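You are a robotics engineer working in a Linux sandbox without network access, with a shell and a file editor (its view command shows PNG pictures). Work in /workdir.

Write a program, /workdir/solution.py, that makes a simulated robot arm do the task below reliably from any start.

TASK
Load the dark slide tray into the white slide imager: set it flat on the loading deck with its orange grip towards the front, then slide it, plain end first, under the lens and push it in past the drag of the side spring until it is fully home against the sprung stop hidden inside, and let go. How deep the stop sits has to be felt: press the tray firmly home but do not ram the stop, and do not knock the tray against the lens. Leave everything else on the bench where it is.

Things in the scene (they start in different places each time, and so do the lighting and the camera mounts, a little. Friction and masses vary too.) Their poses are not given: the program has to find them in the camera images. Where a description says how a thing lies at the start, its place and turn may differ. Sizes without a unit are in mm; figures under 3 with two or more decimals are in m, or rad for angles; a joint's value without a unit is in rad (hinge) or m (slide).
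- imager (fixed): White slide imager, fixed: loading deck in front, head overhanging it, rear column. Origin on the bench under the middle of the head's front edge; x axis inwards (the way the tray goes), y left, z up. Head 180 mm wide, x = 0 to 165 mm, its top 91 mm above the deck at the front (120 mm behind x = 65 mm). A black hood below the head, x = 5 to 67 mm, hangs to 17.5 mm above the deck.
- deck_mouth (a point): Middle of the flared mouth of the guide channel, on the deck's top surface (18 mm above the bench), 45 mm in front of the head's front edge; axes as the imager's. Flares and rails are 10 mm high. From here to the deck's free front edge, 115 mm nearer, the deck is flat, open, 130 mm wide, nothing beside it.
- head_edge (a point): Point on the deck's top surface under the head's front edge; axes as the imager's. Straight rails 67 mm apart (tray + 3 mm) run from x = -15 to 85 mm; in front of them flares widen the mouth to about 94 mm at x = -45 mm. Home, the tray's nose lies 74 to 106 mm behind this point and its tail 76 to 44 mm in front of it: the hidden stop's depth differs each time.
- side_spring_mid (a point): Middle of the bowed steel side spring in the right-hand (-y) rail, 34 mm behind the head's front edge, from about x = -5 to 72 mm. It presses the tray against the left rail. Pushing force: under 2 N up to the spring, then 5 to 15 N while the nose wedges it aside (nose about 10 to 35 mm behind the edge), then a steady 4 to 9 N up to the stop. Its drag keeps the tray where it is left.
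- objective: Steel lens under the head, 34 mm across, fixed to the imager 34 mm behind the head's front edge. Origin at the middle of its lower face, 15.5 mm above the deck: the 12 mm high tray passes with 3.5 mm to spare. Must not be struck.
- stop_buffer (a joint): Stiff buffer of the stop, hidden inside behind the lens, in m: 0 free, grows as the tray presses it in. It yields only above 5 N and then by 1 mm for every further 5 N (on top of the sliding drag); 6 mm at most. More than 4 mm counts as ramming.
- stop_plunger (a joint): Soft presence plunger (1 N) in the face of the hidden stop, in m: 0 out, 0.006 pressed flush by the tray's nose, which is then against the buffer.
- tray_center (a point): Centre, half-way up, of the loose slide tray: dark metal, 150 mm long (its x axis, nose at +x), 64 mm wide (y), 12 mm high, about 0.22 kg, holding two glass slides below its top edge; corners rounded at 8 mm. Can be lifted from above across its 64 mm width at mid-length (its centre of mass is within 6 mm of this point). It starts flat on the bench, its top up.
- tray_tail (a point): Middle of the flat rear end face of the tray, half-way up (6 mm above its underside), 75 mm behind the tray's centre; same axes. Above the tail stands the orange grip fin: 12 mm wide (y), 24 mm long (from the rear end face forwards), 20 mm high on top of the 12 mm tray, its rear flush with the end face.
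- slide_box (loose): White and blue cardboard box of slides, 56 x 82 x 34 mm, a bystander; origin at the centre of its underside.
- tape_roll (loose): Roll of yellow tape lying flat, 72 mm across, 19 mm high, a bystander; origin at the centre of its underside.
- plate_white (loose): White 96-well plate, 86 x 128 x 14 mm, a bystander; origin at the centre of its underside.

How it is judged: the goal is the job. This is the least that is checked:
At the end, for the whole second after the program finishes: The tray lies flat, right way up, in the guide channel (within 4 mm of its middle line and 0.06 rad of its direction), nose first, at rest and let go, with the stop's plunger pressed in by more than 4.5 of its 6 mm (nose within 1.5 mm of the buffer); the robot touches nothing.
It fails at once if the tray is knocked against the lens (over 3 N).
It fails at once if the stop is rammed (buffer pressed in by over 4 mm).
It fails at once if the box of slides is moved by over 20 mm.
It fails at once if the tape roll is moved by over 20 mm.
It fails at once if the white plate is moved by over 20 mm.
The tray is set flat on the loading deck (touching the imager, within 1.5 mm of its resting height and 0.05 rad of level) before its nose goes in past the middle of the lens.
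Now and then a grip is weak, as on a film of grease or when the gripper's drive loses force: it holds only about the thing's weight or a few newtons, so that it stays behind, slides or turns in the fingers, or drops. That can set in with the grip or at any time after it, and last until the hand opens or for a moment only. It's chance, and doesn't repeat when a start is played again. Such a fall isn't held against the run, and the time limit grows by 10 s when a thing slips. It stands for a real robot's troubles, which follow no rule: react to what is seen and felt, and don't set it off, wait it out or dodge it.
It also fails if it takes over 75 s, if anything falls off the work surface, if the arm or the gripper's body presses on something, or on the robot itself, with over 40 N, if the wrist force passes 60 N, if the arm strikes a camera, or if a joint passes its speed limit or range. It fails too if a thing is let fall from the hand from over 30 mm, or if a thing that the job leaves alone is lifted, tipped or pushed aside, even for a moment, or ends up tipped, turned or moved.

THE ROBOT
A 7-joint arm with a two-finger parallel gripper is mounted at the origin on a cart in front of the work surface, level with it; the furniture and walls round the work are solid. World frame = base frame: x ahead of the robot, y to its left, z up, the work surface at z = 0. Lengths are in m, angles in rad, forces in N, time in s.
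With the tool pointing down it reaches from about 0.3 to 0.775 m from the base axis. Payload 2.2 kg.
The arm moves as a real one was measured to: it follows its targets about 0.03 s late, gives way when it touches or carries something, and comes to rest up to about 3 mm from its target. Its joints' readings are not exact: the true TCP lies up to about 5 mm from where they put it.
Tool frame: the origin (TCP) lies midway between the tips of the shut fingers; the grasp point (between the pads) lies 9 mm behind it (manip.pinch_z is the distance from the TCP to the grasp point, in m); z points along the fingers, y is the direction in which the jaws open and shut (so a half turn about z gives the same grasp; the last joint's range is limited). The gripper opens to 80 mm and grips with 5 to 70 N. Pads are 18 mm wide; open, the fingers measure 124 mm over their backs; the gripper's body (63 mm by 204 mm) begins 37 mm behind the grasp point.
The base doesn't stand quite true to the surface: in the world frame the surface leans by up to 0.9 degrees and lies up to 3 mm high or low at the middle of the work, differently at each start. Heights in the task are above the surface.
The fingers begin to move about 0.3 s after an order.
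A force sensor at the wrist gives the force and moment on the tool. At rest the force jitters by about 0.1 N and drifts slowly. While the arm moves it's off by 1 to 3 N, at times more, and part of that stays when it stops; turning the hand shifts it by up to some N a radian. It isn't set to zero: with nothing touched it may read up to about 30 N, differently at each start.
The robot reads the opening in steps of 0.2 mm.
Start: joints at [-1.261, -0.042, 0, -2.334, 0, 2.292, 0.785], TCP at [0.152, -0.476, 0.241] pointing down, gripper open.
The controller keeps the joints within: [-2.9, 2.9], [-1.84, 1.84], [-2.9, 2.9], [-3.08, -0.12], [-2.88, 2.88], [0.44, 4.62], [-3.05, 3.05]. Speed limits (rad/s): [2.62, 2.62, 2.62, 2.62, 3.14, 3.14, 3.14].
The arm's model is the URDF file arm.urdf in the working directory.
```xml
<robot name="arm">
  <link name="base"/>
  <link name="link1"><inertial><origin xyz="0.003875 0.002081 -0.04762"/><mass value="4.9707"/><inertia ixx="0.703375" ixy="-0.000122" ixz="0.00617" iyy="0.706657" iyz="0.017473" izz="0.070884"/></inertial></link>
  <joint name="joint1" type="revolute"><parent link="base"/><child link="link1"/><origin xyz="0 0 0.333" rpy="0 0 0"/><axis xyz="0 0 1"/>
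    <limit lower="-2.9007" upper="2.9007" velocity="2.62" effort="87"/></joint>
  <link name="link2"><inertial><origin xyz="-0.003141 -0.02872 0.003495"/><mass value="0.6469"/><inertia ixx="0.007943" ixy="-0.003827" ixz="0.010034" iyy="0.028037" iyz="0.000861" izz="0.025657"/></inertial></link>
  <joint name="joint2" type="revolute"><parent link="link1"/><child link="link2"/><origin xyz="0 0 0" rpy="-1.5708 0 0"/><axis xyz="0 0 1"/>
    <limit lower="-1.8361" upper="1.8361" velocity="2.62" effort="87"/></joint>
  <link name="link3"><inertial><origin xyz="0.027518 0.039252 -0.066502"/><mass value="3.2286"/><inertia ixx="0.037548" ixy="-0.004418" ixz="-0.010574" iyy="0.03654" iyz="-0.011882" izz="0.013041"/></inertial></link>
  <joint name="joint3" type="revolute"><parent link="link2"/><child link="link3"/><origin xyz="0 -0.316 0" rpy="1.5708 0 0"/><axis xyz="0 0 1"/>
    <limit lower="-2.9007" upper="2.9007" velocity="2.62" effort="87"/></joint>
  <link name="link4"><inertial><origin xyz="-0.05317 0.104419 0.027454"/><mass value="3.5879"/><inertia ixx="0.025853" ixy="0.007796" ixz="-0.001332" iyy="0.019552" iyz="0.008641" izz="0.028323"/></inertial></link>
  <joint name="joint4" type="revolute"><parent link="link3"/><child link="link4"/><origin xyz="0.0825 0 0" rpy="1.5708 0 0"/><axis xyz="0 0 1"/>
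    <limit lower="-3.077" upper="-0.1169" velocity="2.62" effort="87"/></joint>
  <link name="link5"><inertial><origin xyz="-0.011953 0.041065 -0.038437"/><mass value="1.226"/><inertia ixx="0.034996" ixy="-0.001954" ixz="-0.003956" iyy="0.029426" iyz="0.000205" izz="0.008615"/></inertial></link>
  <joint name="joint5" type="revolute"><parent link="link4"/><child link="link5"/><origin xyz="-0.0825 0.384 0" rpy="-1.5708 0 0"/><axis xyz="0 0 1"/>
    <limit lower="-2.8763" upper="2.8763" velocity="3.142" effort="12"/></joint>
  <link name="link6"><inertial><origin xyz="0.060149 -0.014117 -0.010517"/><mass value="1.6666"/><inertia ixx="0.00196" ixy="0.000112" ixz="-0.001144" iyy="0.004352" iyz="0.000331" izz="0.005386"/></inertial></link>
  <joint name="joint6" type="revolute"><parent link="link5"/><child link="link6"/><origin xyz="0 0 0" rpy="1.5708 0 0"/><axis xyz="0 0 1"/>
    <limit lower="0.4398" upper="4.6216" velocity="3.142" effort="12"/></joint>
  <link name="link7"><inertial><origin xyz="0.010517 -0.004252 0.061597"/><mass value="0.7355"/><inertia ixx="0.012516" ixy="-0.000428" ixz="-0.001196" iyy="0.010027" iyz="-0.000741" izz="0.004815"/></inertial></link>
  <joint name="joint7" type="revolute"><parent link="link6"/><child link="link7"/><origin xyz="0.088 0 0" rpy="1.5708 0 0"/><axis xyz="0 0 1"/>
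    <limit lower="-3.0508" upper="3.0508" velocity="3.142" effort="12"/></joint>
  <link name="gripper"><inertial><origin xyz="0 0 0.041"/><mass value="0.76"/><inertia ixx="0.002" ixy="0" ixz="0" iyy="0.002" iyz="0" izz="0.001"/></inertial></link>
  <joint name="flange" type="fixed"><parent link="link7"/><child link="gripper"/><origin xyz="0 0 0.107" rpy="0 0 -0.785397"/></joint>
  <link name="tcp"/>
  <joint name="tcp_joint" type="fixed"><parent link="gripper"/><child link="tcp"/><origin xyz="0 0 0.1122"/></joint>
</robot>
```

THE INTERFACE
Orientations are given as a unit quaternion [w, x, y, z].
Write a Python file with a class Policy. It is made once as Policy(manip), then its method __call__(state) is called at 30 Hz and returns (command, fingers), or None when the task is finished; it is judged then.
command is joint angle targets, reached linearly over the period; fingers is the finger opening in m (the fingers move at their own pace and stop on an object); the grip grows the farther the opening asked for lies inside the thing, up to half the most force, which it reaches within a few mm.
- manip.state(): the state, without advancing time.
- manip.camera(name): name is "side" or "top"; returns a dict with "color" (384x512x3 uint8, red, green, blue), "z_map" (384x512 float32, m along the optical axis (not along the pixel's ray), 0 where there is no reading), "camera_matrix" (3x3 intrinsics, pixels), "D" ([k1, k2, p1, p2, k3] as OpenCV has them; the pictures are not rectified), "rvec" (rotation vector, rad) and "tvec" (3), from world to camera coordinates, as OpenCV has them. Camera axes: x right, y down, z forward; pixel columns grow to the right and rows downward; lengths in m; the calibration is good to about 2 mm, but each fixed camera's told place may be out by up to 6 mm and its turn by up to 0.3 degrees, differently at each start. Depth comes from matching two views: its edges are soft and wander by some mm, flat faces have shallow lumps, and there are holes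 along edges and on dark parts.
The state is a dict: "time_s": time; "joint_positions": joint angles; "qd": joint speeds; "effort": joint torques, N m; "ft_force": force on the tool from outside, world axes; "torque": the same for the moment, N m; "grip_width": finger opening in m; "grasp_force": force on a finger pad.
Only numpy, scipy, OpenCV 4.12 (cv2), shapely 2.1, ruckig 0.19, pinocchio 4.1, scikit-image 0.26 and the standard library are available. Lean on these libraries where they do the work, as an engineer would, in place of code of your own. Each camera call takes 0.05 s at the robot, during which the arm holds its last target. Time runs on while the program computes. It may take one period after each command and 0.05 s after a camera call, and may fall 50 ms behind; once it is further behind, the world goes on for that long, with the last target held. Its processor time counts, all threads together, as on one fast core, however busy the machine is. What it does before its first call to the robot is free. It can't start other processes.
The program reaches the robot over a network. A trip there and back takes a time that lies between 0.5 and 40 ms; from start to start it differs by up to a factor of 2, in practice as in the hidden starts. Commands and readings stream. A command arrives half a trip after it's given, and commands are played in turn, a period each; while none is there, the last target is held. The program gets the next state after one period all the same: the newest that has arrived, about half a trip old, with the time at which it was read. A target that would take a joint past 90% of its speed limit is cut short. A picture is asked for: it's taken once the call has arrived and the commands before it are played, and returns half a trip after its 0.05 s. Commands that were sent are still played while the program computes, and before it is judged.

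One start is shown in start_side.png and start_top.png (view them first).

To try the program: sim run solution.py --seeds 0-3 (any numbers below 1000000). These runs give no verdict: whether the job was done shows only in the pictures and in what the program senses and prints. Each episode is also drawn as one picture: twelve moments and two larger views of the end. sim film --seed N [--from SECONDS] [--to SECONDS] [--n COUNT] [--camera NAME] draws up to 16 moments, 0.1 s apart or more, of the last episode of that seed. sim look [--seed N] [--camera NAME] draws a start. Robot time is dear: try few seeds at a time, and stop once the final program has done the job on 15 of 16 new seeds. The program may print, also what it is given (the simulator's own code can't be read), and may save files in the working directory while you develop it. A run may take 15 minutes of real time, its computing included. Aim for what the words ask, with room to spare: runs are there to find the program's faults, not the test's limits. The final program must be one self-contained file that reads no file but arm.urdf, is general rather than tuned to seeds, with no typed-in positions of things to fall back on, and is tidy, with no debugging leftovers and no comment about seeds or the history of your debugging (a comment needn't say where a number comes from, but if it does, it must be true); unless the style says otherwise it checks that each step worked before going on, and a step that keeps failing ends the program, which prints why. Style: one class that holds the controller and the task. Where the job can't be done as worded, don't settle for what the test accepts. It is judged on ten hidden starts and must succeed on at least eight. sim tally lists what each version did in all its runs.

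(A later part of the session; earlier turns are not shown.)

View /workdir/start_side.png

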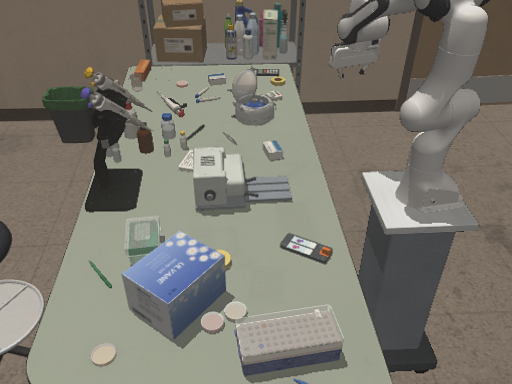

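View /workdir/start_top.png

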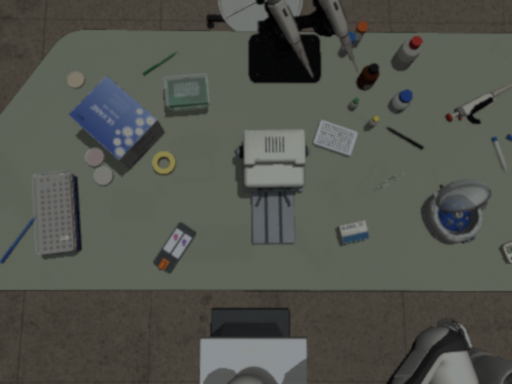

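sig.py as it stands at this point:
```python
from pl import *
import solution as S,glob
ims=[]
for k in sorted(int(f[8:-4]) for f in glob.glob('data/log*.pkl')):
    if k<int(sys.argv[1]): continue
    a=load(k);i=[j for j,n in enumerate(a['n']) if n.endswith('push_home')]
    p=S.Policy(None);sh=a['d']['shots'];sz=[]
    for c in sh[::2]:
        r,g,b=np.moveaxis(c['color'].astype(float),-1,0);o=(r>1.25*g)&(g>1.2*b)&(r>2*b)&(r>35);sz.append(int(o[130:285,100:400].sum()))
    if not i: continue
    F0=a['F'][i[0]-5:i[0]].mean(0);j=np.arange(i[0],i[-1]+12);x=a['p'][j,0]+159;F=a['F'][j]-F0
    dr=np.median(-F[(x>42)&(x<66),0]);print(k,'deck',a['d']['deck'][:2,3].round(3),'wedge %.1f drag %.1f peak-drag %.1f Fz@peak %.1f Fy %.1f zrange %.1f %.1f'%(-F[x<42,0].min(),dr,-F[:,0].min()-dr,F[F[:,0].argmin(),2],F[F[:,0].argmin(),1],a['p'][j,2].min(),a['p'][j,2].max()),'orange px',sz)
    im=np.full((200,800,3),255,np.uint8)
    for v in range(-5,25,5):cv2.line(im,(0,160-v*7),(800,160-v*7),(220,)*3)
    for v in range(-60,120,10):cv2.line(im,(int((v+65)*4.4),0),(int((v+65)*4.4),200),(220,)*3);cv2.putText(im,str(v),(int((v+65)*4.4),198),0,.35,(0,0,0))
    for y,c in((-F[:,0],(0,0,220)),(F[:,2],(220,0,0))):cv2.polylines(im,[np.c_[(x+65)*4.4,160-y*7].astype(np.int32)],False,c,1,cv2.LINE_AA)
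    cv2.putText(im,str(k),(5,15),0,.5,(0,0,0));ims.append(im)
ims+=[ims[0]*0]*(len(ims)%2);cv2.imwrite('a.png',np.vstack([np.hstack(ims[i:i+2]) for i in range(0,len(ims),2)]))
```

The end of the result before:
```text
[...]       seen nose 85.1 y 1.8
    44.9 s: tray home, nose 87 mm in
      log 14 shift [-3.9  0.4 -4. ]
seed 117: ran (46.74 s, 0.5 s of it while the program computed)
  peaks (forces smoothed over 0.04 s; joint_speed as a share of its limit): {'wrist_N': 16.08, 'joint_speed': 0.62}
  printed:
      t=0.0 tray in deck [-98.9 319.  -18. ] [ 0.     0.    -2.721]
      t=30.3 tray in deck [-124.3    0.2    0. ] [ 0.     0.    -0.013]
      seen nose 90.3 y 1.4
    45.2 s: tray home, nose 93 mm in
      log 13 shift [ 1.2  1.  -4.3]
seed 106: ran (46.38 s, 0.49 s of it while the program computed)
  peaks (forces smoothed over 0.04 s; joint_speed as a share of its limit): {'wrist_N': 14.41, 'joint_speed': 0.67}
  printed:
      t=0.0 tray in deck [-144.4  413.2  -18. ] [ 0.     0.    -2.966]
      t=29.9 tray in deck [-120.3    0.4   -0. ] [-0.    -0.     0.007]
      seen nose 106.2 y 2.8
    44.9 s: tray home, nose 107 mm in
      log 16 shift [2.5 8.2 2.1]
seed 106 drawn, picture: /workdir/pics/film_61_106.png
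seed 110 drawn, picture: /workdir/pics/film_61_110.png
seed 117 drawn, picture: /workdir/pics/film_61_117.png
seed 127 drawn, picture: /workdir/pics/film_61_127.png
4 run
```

```bash
cd /workdir; python3 sig.py 13; cat solution.py; awk 'length>120' solution.py
```

View /workdir/a.png

View /workdir/pics/film_61_110.png

```text
13 deck [0.597 0.035] wedge 3.4 drag 2.4 peak-drag 11.8 Fz@peak 8.8 Fy 1.4 zrange 4.2 6.1 orange px [74, 74, 69]
14 deck [ 0.57  -0.012] wedge 3.8 drag 2.2 peak-drag 11.7 Fz@peak 4.3 Fy 0.7 zrange 5.1 6.1 orange px [61, 66, 62]
15 deck [0.598 0.083] wedge 4.1 drag 2.8 peak-drag 11.4 Fz@peak 10.1 Fy 2.2 zrange 3.8 5.9 orange px [85, 83, 79, 83]
16 deck [ 0.61  -0.161] wedge 3.8 drag 2.3 peak-drag 11.5 Fz@peak 4.7 Fy 1.9 zrange 5.2 6.1 orange px [77, 79, 78]
"""Load the slide tray into the slide imager.

The top camera finds the imager and the tray. Three light touches on the deck tie the
camera's frame to the arm's. The tray is carried low, set on the deck and looked at again,
then pushed by its tail with the shut fingers until the stop is felt.

Poses are 4x4 matrices. "Seen" poses are in the frame of the camera's told calibration;
adding `Policy.shift` turns them into the frame of the arm's joint readings.
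"""
from collections import deque

import cv2
import numpy as np
import pinocchio as pin
import shapely
from scipy.optimize import least_squares
from scipy.spatial import KDTree
from scipy.special import expit

DT = 1 / 30
X, Y, Z = np.eye(3)

# Imager, in its own axes, from the point of the deck under the head's front edge.
DECK_HEIGHT = 0.018
DECK_FRONT = -0.160
DECK_HALF_WIDTH = 0.065
HEAD_LENGTH, HEAD_HALF_WIDTH = 0.165, 0.090
IMAGER_HALF_WIDTH = 0.115                      # knobs included
STRIPE_Y, STRIPE_HALF_WIDTH = 0.022, 0.0025    # the two dark stripes along the deck
NOSE_PAST_SPRING = 0.042                       # the drag is steady from here on
NOSE_HOME = (0.074, 0.106)
HOME_Y = 0.0015                                # the spring holds the tray against the left rail
CROSSING_X = -0.135                            # tray's middle, moving sideways: nose clear of the flares
SET_DOWN_X = -0.123                            # tray's middle, set down: nose at the mouth
CLEAR_OF_HEAD_X = -0.09                        # the hand can turn here, beside the deck
BESIDE_DECK_Y = 0.16                           # the tray can turn here without crossing the deck

# Tray, in its own axes, from the middle of its underside.
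TRAY_HALF_LENGTH, TRAY_HALF_WIDTH, TRAY_HEIGHT = 0.075, 0.032, 0.012
FIN_X, FIN_MID_HEIGHT, FIN_LENGTH, FIN_WIDTH = -0.063, 0.020, 0.024, 0.012
SLIDE_X, SLIDE_Y, SLIDE_HALF_SIZE = 0.014, 0.0152, (0.038, 0.0128)

# Hand.
OPEN, SHUT, SQUEEZE = 0.080, 0.0, 0.014
TIP_HALF_WIDTH = 0.009
TIP_HALF_THICKNESS = 0.0135                    # of the shut fingers, 8 mm up from their tips
BODY_HALF_SIZE = (0.0315, 0.102)
BODY_HEIGHT = 0.046                            # of its underside above the tips
WRIST_ZERO = np.pi / 4                         # last joint with the tool's x along the arm
GRIP_HEIGHT = 0.0025                           # tips above the tray's underside
CARRY_CLEARANCE = 0.012
PUSH_HEIGHT, PUSH_TILT = 0.0055, 0.17
TRAVEL_HEIGHT = 0.17                           # tips clear of the imager's top
CREEP_SPEED = 0.012                            # m/s, wherever contact is expected

# Forces, N.
TOUCH_FORCE = 3.5
SET_DOWN_FORCE = 7.0
BUMP_FORCE = 10.0
USUAL_DRAG = 5.0
HOME_FORCE = 10.0                              # over the drag: presses the buffer in by about 1 mm
JAM_FORCE = 24.0


class Failure(Exception):
    """A step went wrong; the message says how."""


def pose(position=(0, 0, 0), yaw=0.0, pitch=0.0, roll=0.0):
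    matrix = np.eye(4)
    matrix[:3, :3] = pin.rpy.rpyToMatrix(float(roll), float(pitch), float(yaw))
    matrix[:3, 3] = position
    return matrix


def moved(matrix, offset):
    return pose(offset) @ matrix


def yaw_of(matrix):
    return np.arctan2(matrix[1, 0], matrix[0, 0])


def wrap(angle):
    return (angle + np.pi) % (2 * np.pi) - np.pi


def local(frame, points):
    return (points - frame[:3, 3]) @ frame[:3, :3]


def world(frame, points):
    return np.asarray(points) @ frame[:3, :3].T + frame[:3, 3]


def soft_box(x, y, half_x, half_y, blur=0.0012):
    """A rectangle about the origin, blurred about as much as the picture is."""
    return ((expit((x + half_x) / blur) - expit((x - half_x) / blur))
            * (expit((y + half_y) / blur) - expit((y - half_y) / blur)))


def ease(fraction):
    return fraction ** 3 * (10 - 15 * fraction + 6 * fraction ** 2)


class Policy:
    def __init__(self, manip):
        self.manip = manip
        self.model = pin.buildModelFromUrdf("arm.urdf")
        self.data = self.model.createData()
        self.tcp_frame = self.model.getFrameId("tcp")
        self.state = None
        self.forces = deque(maxlen=8)
        self.sent = deque(maxlen=4)
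        self.trim = np.zeros(3)
        self.shift = np.zeros(3)
        self.fingers = OPEN
        self.bench = None
        self.steps = self.run()

    def __call__(self, state):
        self.state = state
        self.forces.append(np.array(state["ft_force"]))
        try:
            return next(self.steps, None)
        except Failure as failure:
            print(f"Gave up: {failure}")
            return None

    # ------------------------------------------------------------------ task

    def run(self):
        self.q = np.array(self.state["joint_positions"])
        self.q_clear = self.q.copy()
        self.goal = self.forward(self.q)
        self.look()
        self.deck_seen = self.find_deck()
        tray = self.find_tray()
        yield from self.register()
        tray = yield from self.load(tray)
        yield from self.insert(local(self.deck_seen, world(tray, -TRAY_HALF_LENGTH * X)))

    def register(self):
        """Touch the deck's top, front and one side to learn the camera-to-arm shift."""
        deck, side = self.deck_seen, self.roomier_side()
        inset, gap, depth = DECK_FRONT + 0.022, 0.016, -0.008
        front = DECK_FRONT - TIP_HALF_WIDTH
        flank = side * (DECK_HALF_WIDTH + TIP_HALF_THICKNESS)
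        lane = side * (DECK_HALF_WIDTH - 0.025)

        def at(x, y, z):
            return self.hand(moved(deck, self.shift), (x, y, z))

        def go(*point):
            if not (yield from self.move(at(*point))):
                raise Failure("the hand met something unexpected near the deck")

        def touch(direction, expected):
            direction = deck[:3, :3] @ direction
            contact = yield from self.feel(direction, 2 * gap)
            self.shift += direction * (direction @ (contact - at(*expected)[:3, 3]))
            yield from self.move(moved(self.goal, -0.009 * direction), limit=np.inf)

        yield from self.swing_over(at(inset, lane, gap), fingers=SHUT)
        yield from go(inset, lane, gap)
        yield from touch(-Z, (inset, lane, 0))
        yield from go(front - gap, lane, 0.008)
        yield from go(front - gap, lane, depth)
        yield from touch(X, (front, lane, depth))
        yield from go(front - 0.008, flank + side * gap, depth)
        yield from go(inset, flank + side * gap, depth)
        yield from touch(-side * Y, (inset, flank, depth))
        self.deck = moved(deck, self.shift)

    def load(self, tray_seen):
        """Get the tray flat on the deck and aimed at the channel; return its seen pose."""
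        for _ in range(5):
            tray = moved(tray_seen, self.shift)
            try:
                if self.hemmed_in(tray):
                    yield from self.pull_clear(tray)
                else:
                    flipped = yield from self.pick(tray)
                    yield from self.carry_to_deck(tray, flipped)
            except Failure as failure:
                self.report(failure)
            if self.fingers != OPEN:
                yield from self.set_fingers(OPEN)
            yield from self.step_back_and_look()
            tray_seen = self.find_tray()
            if self.lined_up(tray_seen):
                return tray_seen
            self.report("the tray is not yet lined up on the deck")
        raise Failure("the tray could not be set on the deck")

    def insert(self, tail):
        """Push the tray home, and confirm by eye that it stayed where the stop was felt."""
        for _ in range(3):
            felt = yield from self.push_home(tail)
            yield from self.step_back_and_look()
            tail = self.find_tail()
            if felt is not None and abs(tail[0] - felt) < 0.006 and abs(tail[1]) < 0.006:
                self.report(f"tray home, nose {(felt + 2 * TRAY_HALF_LENGTH) * 1000:.0f} mm in")
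                return
            self.report("the tray is not home yet")
        raise Failure("the tray could not be pushed home")

    def hemmed_in(self, tray):
        """Whether the deck is in the open fingers' way, or something tall in the way of the hand."""
        tips = [(x, side * y, GRIP_HEIGHT) for x in (-0.012, 0.012) for y in (0.04, 0.058) for side in (-1, 1)]
        x, y, z = local(self.deck, world(tray, tips)).T
        return (np.any((x > DECK_FRONT) & (np.abs(y) < DECK_HALF_WIDTH) & (z < -0.004))
                or not self.room_for_hand(tray))

    def pull_clear(self, tray):
        """Drag the tray into the open by its fin, gripped across or else end to end."""
        fin = world(tray, (FIN_X, 0, FIN_MID_HEIGHT))
        fin[2] = max(fin[2], self.deck[2, 3] + 0.005)
        for turn, width in ((0, FIN_WIDTH), (np.pi / 2, FIN_LENGTH)):
            grasp = pose(fin, wrap(2 * (yaw_of(tray) + turn)) / 2)
            if self.room_for_hand(grasp):
                break
        else:
            raise Failure("there is no room to take the tray's fin")
        yield from self.grip(self.hand(grasp, (0, 0, 0)), width)
        x, y, _ = local(self.deck, tray[:3, 3])
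        clear_y = np.sign(y) * np.clip(abs(y) + 0.015, BESIDE_DECK_Y, 0.24)
        pull = self.deck[:3, :3] @ np.clip((min(CLEAR_OF_HEAD_X - x, 0), clear_y - y, 0), -0.08, 0.08)
        if not (yield from self.move(moved(self.goal, pull), speed=0.12, limit=BUMP_FORCE)):
            raise Failure("the tray caught on something")

    def pick(self, tray):
        """Grip the tray across its middle, the way round that leaves the wrist room to turn it."""
        turn = wrap(yaw_of(self.deck) - yaw_of(tray))
        bearing = np.arctan2(tray[1, 3], tray[0, 3])

        def wrist_need(flipped):
            at_deck = WRIST_ZERO - yaw_of(self.deck) - flipped * np.pi
            return max(abs(at_deck), abs(at_deck + bearing + turn))

        flipped = min((False, True), key=wrist_need)
        yield from self.grip(self.hand(tray, (0, 0, GRIP_HEIGHT), flipped), 2 * TRAY_HALF_WIDTH)
        return flipped

    def grip(self, grasp, width):
        """Close on something `width` wide; after a miss, try a little to either side."""
        yield from self.swing_over(grasp @ pose(-0.022 * Z), fingers=OPEN)
        for aside in (0, 0.006, -0.006):
            target = grasp @ pose(aside * Y)
            if not (yield from self.move(target @ pose(-0.022 * Z))):
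                raise Failure("the hand met something above the tray")
            yield from self.wait(0.2)
            if not (yield from self.move(target, speed=0.04, limit=6.0)):
                yield from self.move(moved(self.tcp(), 0.001 * Z), limit=np.inf)
            yield from self.set_fingers(max(width - SQUEEZE, SHUT))
            if self.holding(width):
                return
            self.report("the fingers missed the tray")
            yield from self.set_fingers(OPEN)
            yield from self.move(target @ pose(-0.022 * Z), limit=np.inf)
        raise Failure("the tray could not be gripped")

    def carry_to_deck(self, tray, flipped):
        """Carry the tray just clear of the deck, bring it in from the side and set it down."""
        start = local(self.deck, self.tcp()[:3, 3])
        first_y = start[1] if abs(start[1]) < DECK_HALF_WIDTH else np.sign(start[1]) * BESIDE_DECK_Y
        stops = [(CROSSING_X, first_y), (CROSSING_X, 0), (SET_DOWN_X, 0)]
        clear = self.tallest_on_route(tray, [start[:2], *stops]) + CARRY_CLEARANCE
        height = clear + local(tray, self.tcp()[:3, 3])[2]
        lifted = self.deck @ pose((*start[:2], height), yaw_of(tray) - yaw_of(self.deck))
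        route = [self.hand(lifted, (0, 0, 0), flipped)]
        if start[0] > CLEAR_OF_HEAD_X and abs(start[1]) < IMAGER_HALF_WIDTH + 0.13:
            away = (CLEAR_OF_HEAD_X - start[0], 0.01 * np.sign(start[1]), 0)
            route.append(moved(route[0], self.deck[:3, :3] @ away))
        route += [self.hand(self.deck, (*stop, height), flipped) for stop in stops]

        width = 2 * TRAY_HALF_WIDTH
        for waypoint in route:
            came_from = self.goal
            if (yield from self.move(waypoint, speed=0.18, limit=BUMP_FORCE, held_width=width)):
                continue
            if not self.holding(width):
                raise Failure("the tray slipped out of the fingers")
            yield from self.move(came_from, speed=0.18, limit=np.inf)
            yield from self.set_down()
            raise Failure("the tray bumped into something")
        yield from self.set_down()

    def set_down(self):
        """Lower the tray until it bears on something, then take the load off."""
        yield from self.feel(-Z, self.goal[2, 3] + 0.02, force=SET_DOWN_FORCE)
        yield from self.move(moved(self.tcp(), 0.0005 * Z), limit=np.inf)

    def lined_up(self, tray_seen):
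        """Whether the tray lies flat on the deck with its nose aimed at the channel."""
        tray = np.linalg.inv(self.deck_seen) @ tray_seen
        nose = world(tray, TRAY_HALF_LENGTH * X)
        return (abs(tray[2, 3]) < 0.005 and tray[2, 2] > np.cos(0.06) and tray[0, 3] > DECK_FRONT + 0.01
                and abs(nose[1]) < 0.008 and abs(yaw_of(tray)) < 0.1)

    def push_home(self, tail):
        """Push the tray's tail inwards. Returns the tail's x at the stop, or None if none is felt.

        The hand leans back on the way to the spring, so that only its tips meet the tail, low
        down, and its body keeps clear of the head. The stop is a rise in force over the drag
        measured past the spring.
        """
        inwards = self.deck[:3, 0]

        def at(x, y):
            tilt = np.interp(x + 2 * TRAY_HALF_LENGTH, (-0.050, 0.005), (0, PUSH_TILT))
            return self.hand(self.deck, (x - TIP_HALF_WIDTH, y, PUSH_HEIGHT), tilt=tilt)

        x = tail[0] - 0.012
        yield from self.swing_over(at(x, tail[1]), fingers=SHUT)
        for lift, speed in ((0.03, 0.25), (0, 0.06)):
            if not (yield from self.move(moved(at(x, tail[1]), lift * Z), speed, limit=BUMP_FORCE)):
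                self.report("the fingers met something behind the tray")
                return None
        yield from self.wait(0.3)

        zero, drags, speed, felt = self.force(6), [], 0.0, None
        while True:
            reached = local(self.deck, self.tcp()[:3, 3])[0] + TIP_HALF_WIDTH
            nose = reached + 2 * TRAY_HALF_LENGTH
            push = (zero - self.force(2)) @ inwards
            if nose > NOSE_HOME[0] - 0.008:
                if push > (np.median(drags) if drags else USUAL_DRAG) + HOME_FORCE:
< truncated lines 333-412 >
...eaxis(local(pose((*step[:2], 0), step[2]), spots[pairs]), -1, 0)
            values = np.stack(layers(x, y), axis=-1)
            return values[1] - values[0], region(x, y).all(0)

        step, colours = np.zeros(3), None
        for _ in range(4):
            design, inside = model(step, nearby)
            pairs = nearby[:, inside]
            contrast = shades[pairs[1]] - shades[pairs[0]]
            misfit = np.zeros_like(contrast) if colours is None else design[inside] @ colours - contrast
            weights = 1 / np.hypot(1, np.linalg.norm(misfit, axis=1, keepdims=True) / 0.12)
            contrast = weights * contrast

            def solve(step):
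                design = weights * model(step, pairs)[0]
                colours = np.linalg.lstsq(design, contrast, rcond=None)[0]
                return (design @ colours - contrast).ravel(), colours

            step = least_squares(lambda s: solve(s)[0], step, bounds=(np.negative(leeway), leeway),
                                 x_scale=(0.001, 0.001, 0.02), ftol=1e-3).x
            residual, colours = solve(step)
        return frame @ pose((*step[:2], 0), step[2]), 1 - np.sum(residual ** 2) / np.sum(contrast ** 2)

    def find_deck(self):
        """Find the imager's shape and then the deck's outline in depth, its stripes in colour."""
        rough = self.search_imager()
        spots = self.on_plane(rough, self.rays[self.in_work])
        near = (spots[:, 0] > DECK_FRONT - 0.03) & (spots[:, 0] < -0.025) & (np.abs(spots[:, 1]) < 0.095)
        spots, heights = spots[near], self.points[self.in_work][near, 2]

        def misfit(p):
            x, y, _ = local(pose((*p[:2], 0), p[2]), spots).T
            return DECK_HEIGHT * soft_box(x, y, -DECK_FRONT, DECK_HALF_WIDTH, blur=0.002) + p[3] - heights

        p = least_squares(misfit, np.zeros(4), x_scale=(1, 1, 10, 1), loss="soft_l1", f_scale=0.004).x

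        def region(x, y):
            return (x > DECK_FRONT - 0.020) & (x < -0.055) & (np.abs(y) < DECK_HALF_WIDTH - 0.010)

        def layers(x, y):
            return (soft_box(x, y, -DECK_FRONT, DECK_HALF_WIDTH),
                    soft_box(x, np.abs(y) - STRIPE_Y, -DECK_FRONT, STRIPE_HALF_WIDTH))

        fits = [self.fit_pattern(rough @ pose((p[0], p[1] + aside, 0), p[2]), region, layers, (0.008, 0.008, 0.08))
                for aside in (-0.004, 0, 0.004)]
        deck, quality = max(fits, key=lambda fit: fit[1])
        if quality < 0.7:
            raise Failure("the imager's deck was not found")
        return deck

    def search_imager(self):
        """Rough pose of the deck: the best match of the imager's shape in a height map."""
        cell, half, floor = 0.005, 40, 0.004
        corner, size = np.array([0.15, -0.9]), (160, 360)
        points = self.points[self.in_work]
        index = tuple(np.round((points[:, :2] - corner) / cell).astype(int).clip(0, np.subtract(size, 1)).T)
        relief = np.full(size, floor, np.float32)
        relief[index] = points[:, 2].clip(floor, 0.14)
        relief = np.sqrt(cv2.medianBlur(relief, 3))    # the root lets the low deck count too

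        grid = np.dstack([*(np.indices((2 * half + 1,) * 2) - half) * cell, np.zeros((2 * half + 1,) * 2)])
        matches = []
        for yaw in np.arange(-0.9, 0.9, 0.06):
            x, y, _ = np.moveaxis(local(pose(yaw=yaw), grid), -1, 0)
            shape = np.full(x.shape, floor, np.float32)
            shape[(x > DECK_FRONT) & (x < 0) & (np.abs(y) < DECK_HALF_WIDTH)] = DECK_HEIGHT
            head = (x >= 0) & (x < HEAD_LENGTH) & (np.abs(y) < HEAD_HALF_WIDTH)
            shape[head] = DECK_HEIGHT + np.where(x[head] < 0.065, 0.091, 0.120)
            mask = (x > DECK_FRONT - 0.025) & (x < HEAD_LENGTH) & (np.abs(y) < IMAGER_HALF_WIDTH)
            cost = cv2.matchTemplate(relief, np.sqrt(shape), cv2.TM_SQDIFF, mask=mask.astype(np.float32))
            place = corner + cell * (half + np.array(np.unravel_index(cost.argmin(), cost.shape)))
            matches.append((cost.min() / mask.sum(), *place, yaw))
        _, x, y, yaw = min(matches)
        return self.bench @ pose((x, y, DECK_HEIGHT), yaw)

    def find_fins(self, height=None):
        """Centres of the small, low orange patches, at a given or else the measured height."""
        red, green, blue = np.moveaxis(self.colour, -1, 0)
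        orange = (red > 1.25 * green) & (green > 1.2 * blue) & (red > 2 * blue) & (red > 35)
        count, labels = cv2.connectedComponents(orange.astype(np.uint8))
        fins = []
        for label in range(1, count):
            patch = (labels == label) & self.in_work
            if 12 < patch.sum() < 200 and np.median(self.points[patch, 2]) < 0.08:
                level = self.bench @ pose((height or np.median(self.points[patch, 2])) * Z)
                fins.append(world(level, self.on_plane(level, self.rays[patch]).mean(0)))
        return fins

    def find_tray(self):
        """From each orange patch, search for the two bright slides on the dark tray."""
        def region(x, y):
            return (x > -0.040) & (x < TRAY_HALF_LENGTH - 0.008) & (np.abs(y) < TRAY_HALF_WIDTH - 0.001)

        def slides(x, y):
            return soft_box(x - SLIDE_X, np.abs(y) - SLIDE_Y, *SLIDE_HALF_SIZE)

        def layers(x, y):
            return slides(x, y), soft_box(x - 0.027, np.abs(y) - SLIDE_Y, 0.008, 0.006)

        found = []
        for fin in self.find_fins():
            centre = local(self.bench, fin)
            near = self.in_work & (np.linalg.norm(self.points[..., :2] - centre[:2], axis=-1) < 0.15)
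            points, brightness = self.points[near], self.colour[near].sum(-1)
            guesses = []
            for yaw in np.arange(-np.pi, np.pi, 0.05):
                frame = pose((*centre[:2], 0), yaw) @ pose(-FIN_X * X)
                x, y, _ = local(frame, points).T
                inside = region(x, y)
                if inside.sum() > 200:
                    guesses.append((np.corrcoef(slides(x[inside], y[inside]), brightness[inside])[0, 1], frame))
            if not guesses:
                continue
            frame = max(guesses, key=lambda guess: guess[0])[1]
            spots = local(frame, points)
            top = spots[(np.abs(spots[:, 0] - 0.012) < 0.055) & (np.abs(spots[:, 1]) < 0.024)]
            face, quality = self.fit_pattern(self.bench @ frame @ self.fit_plane(top), region, layers,
                                             (0.015, 0.015, 0.3))
            found.append((quality, face))
        quality, face = max(found, key=lambda item: item[0], default=(0, None))
        if quality < 0.5:
            raise Failure("the tray was not found lying top up")
        tray = np.linalg.inv(self.bench) @ face @ pose((0.001 - TRAY_HEIGHT) * Z)
        return self.bench @ self.settled(tray)

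    def settled(self, tray):
        """Depth is lumpy: a tray measured nearly flat on the bench or the deck lies flat on it."""
        over = local(self.deck_seen, world(self.bench, tray[:3, 3]))
        on_deck = over[0] > DECK_FRONT and abs(over[1]) < DECK_HALF_WIDTH
        level = DECK_HEIGHT if on_deck else 0.0
        if abs(tray[2, 3] - level) < 0.006 and abs(tray[2, 0]) < 0.07 and abs(tray[2, 1]) < 0.17:
            return pose((*tray[:2, 3], level), yaw_of(tray))
        return tray

    def find_tail(self):
        """The tail of a tray that lies in the channel, in the imager's axes, from its fin."""
        for fin in self.find_fins(DECK_HEIGHT + FIN_MID_HEIGHT):
            x, y, _ = local(self.deck_seen, fin)
            if DECK_FRONT - 0.06 < x < 0 and abs(y) < 0.02:
                return np.array([x - FIN_X - TRAY_HALF_LENGTH, y])
        raise Failure("the tray's fin is not seen in line with the channel")

    def standing(self, least):
        """Points of the last picture at least so high above the bench, in the arm's frame."""
        heights = cv2.medianBlur(np.where(self.in_work, self.points[..., 2], 0).astype(np.float32), 5)
        chosen = self.in_work & (heights > least) & (self.points[..., 2] > least / 2)
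        return world(self.bench, np.c_[self.points[chosen, :2], heights[chosen]]) + self.shift

    def roomier_side(self):
        """The side of the deck's front part (+1 left, -1 right) with more free bench."""
        x, y, _ = local(self.deck_seen, self.standing(0.008)).T
        y = y[(np.abs(x - DECK_FRONT) < 0.05) & (np.abs(y) > DECK_HALF_WIDTH + 0.015)]
        return max((1, -1), key=lambda side: np.abs(y[side * y > 0]).min(initial=1))

    def room_for_hand(self, frame):
        """Whether the hand's body fits, with the tips down at the bench under a frame's origin."""
        spots = local(pose(frame[:3, 3], yaw_of(frame)), self.standing(BODY_HEIGHT + 0.012))
        return np.sum(np.all(np.abs(spots[:, :2]) < np.add(BODY_HALF_SIZE, 0.010), axis=1)) < 3

    def tallest_on_route(self, tray, route):
        """Height above the deck of the tallest bystander that the carried tray will pass over."""
        points = self.standing(DECK_HEIGHT)
        x, y, z = local(self.deck, points).T
        own = np.all(np.abs(local(tray, points)[:, :2]) < (TRAY_HALF_LENGTH + 0.015, TRAY_HALF_WIDTH + 0.015), 1)
        swept = shapely.LineString(route).buffer(np.hypot(TRAY_HALF_LENGTH, TRAY_HALF_WIDTH) + 0.005)
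        return z[shapely.contains_xy(swept, x, y) & ~own & (np.abs(y) > IMAGER_HALF_WIDTH)].max(initial=0)

    # ------------------------------------------------------------------- arm

    def forward(self, q):
        pin.framesForwardKinematics(self.model, self.data, q)
        return self.data.oMf[self.tcp_frame].homogeneous

    def inverse(self, target, q, iterations=4):
        """Weighted least squares that also draws joints 3 and 5 towards zero.

        That keeps the elbow upright, and the wrist calm where it is stretched straight.
        """
        weights = np.array([10, 10, 10, 1, 1, 1, 1, 0.08])
        for _ in range(iterations):
            now = self.forward(q)
            error = weights * np.r_[target[:3, 3] - now[:3, 3], pin.log3(target[:3, :3] @ now[:3, :3].T), -q[[2, 4]]]
            jacobian = weights[:, None] * np.vstack([
                pin.computeFrameJacobian(self.model, self.data, q, self.tcp_frame, pin.LOCAL_WORLD_ALIGNED),
                np.eye(7)[[2, 4]]])
            step = np.linalg.lstsq(jacobian, error, rcond=1e-4)[0]
            q = np.clip(q + step / max(1, np.abs(step).max() / 0.3),
                        self.model.lowerPositionLimit + 0.025, self.model.upperPositionLimit - 0.025)
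        return q

    @staticmethod
    def hand(frame, point, flipped=False, tilt=0.0):
        """The tool pointing down at a point of a frame, jaws along its y, tips leading by `tilt`."""
        return frame @ pose(point, pitch=-tilt) @ pose(yaw=np.pi * flipped, roll=np.pi)

    def tcp(self):
        return self.forward(np.array(self.state["joint_positions"]))

    def force(self, samples):
        return np.mean(list(self.forces)[-samples:], axis=0)

    def holding(self, width):
        return abs(self.state["grip_width"] - width) < 0.005

    def command(self, goal, trim_axes=(1, 1, 1)):
        """One period's command. A slow integrator takes out the arm's sag along `trim_axes`."""
        self.goal = goal
        self.sent.append(goal[:3, 3])
        if len(self.sent) == self.sent.maxlen and np.linalg.norm(self.sent[-1] - self.sent[0]) < 0.006:
            error = self.sent[0] - self.tcp()[:3, 3]
            self.trim = np.clip(self.trim + 0.12 * error * trim_axes, -0.006, 0.006)
        step = self.inverse(moved(goal, self.trim), self.q) - self.q
        self.q = self.q + step / max(1, np.max(np.abs(step) / (0.7 * DT * self.model.velocityLimit)))
        return self.q, self.fingers

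    def wait(self, seconds, trim_axes=(1, 1, 1)):
        for _ in range(round(seconds / DT)):
            yield self.command(self.goal, trim_axes)

    def set_fingers(self, opening):
        travel = abs(opening - self.state["grip_width"])
        self.fingers = opening
        yield from self.wait(0.5 + travel / 0.08, trim_axes=0)

    def move_joints(self, target):
        start = self.q
        periods = int(max(0.8, 1.875 * np.max(np.abs(target - start) / self.model.velocityLimit) / 0.6) / DT)
        for k in range(1, periods + 1):
            self.q = start + ease(k / periods) * (target - start)
            yield self.q, self.fingers
        self.goal = moved(self.forward(self.q), -self.trim)
        self.sent.clear()

    def rise(self):
        if self.goal[2, 3] < TRAVEL_HEIGHT:
            yield from self.move(moved(self.goal, (TRAVEL_HEIGHT - self.goal[2, 3]) * Z), limit=np.inf)

    def swing_over(self, below, fingers):
        """Travel, clear of everything on the bench, to above a pose."""
        yield from self.rise()
        self.fingers = fingers
        goal = moved(below, (TRAVEL_HEIGHT - below[2, 3]) * Z)
        seed = self.q_clear.copy()
        seed[0] = np.arctan2(goal[1, 3], goal[0, 3])
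        seed[6] = wrap(WRIST_ZERO + seed[0] - yaw_of(goal))
        target = self.inverse(moved(goal, self.trim), seed, iterations=30)
        if np.linalg.norm(self.forward(target)[:3, 3] - goal[:3, 3] - self.trim) > 0.002:
            raise Failure("a pose is out of reach")
        yield from self.move_joints(target)

    def move(self, goal, speed=0.28, limit=20.0, held_width=None):
        """A straight move. Returns False if cut short by a force over `limit` or a lost grip."""
        start, zero = self.goal, self.force(3)
        travel = goal[:3, 3] - start[:3, 3]
        turn = pin.log3(goal[:3, :3] @ start[:3, :3].T)
        distance = np.linalg.norm(travel)
        unshaken = np.interp(distance, (0.008, 0.03), (0.4, 0.8))    # any quicker and the arm rings
        seconds = max(unshaken, 1.875 * distance / speed, 1.875 * np.linalg.norm(turn) / 1.8)
        periods = int(np.ceil(seconds / DT))
        for k in range(1, periods + 1):
            if np.linalg.norm(self.force(2) - zero) > limit or (held_width and not self.holding(held_width)):
                return False
            share = ease(k / periods)
            between = moved(start, share * travel)
            between[:3, :3] = pin.exp3(share * turn) @ start[:3, :3]
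            yield self.command(between)
        return True

    def feel(self, direction, distance, force=TOUCH_FORCE):
        """Creep along a direction until something pushes back; return where the TCP then is."""
        yield from self.wait(0.2)
        start, zero = self.goal, self.force(4)
        for k in range(int(distance / CREEP_SPEED / DT)):
            if (zero - self.force(1)) @ direction > force:
                return self.tcp()[:3, 3]
            yield self.command(moved(start, direction * CREEP_SPEED * DT * k), trim_axes=1 - direction ** 2)
        raise Failure("nothing was felt where a surface should be")
            speed = min(speed + 0.1 * DT, np.interp(nose, (-0.005, 0.005, 0.052, 0.064), (0.04, 0.03, 0.03, CREEP_SPEED)))
```

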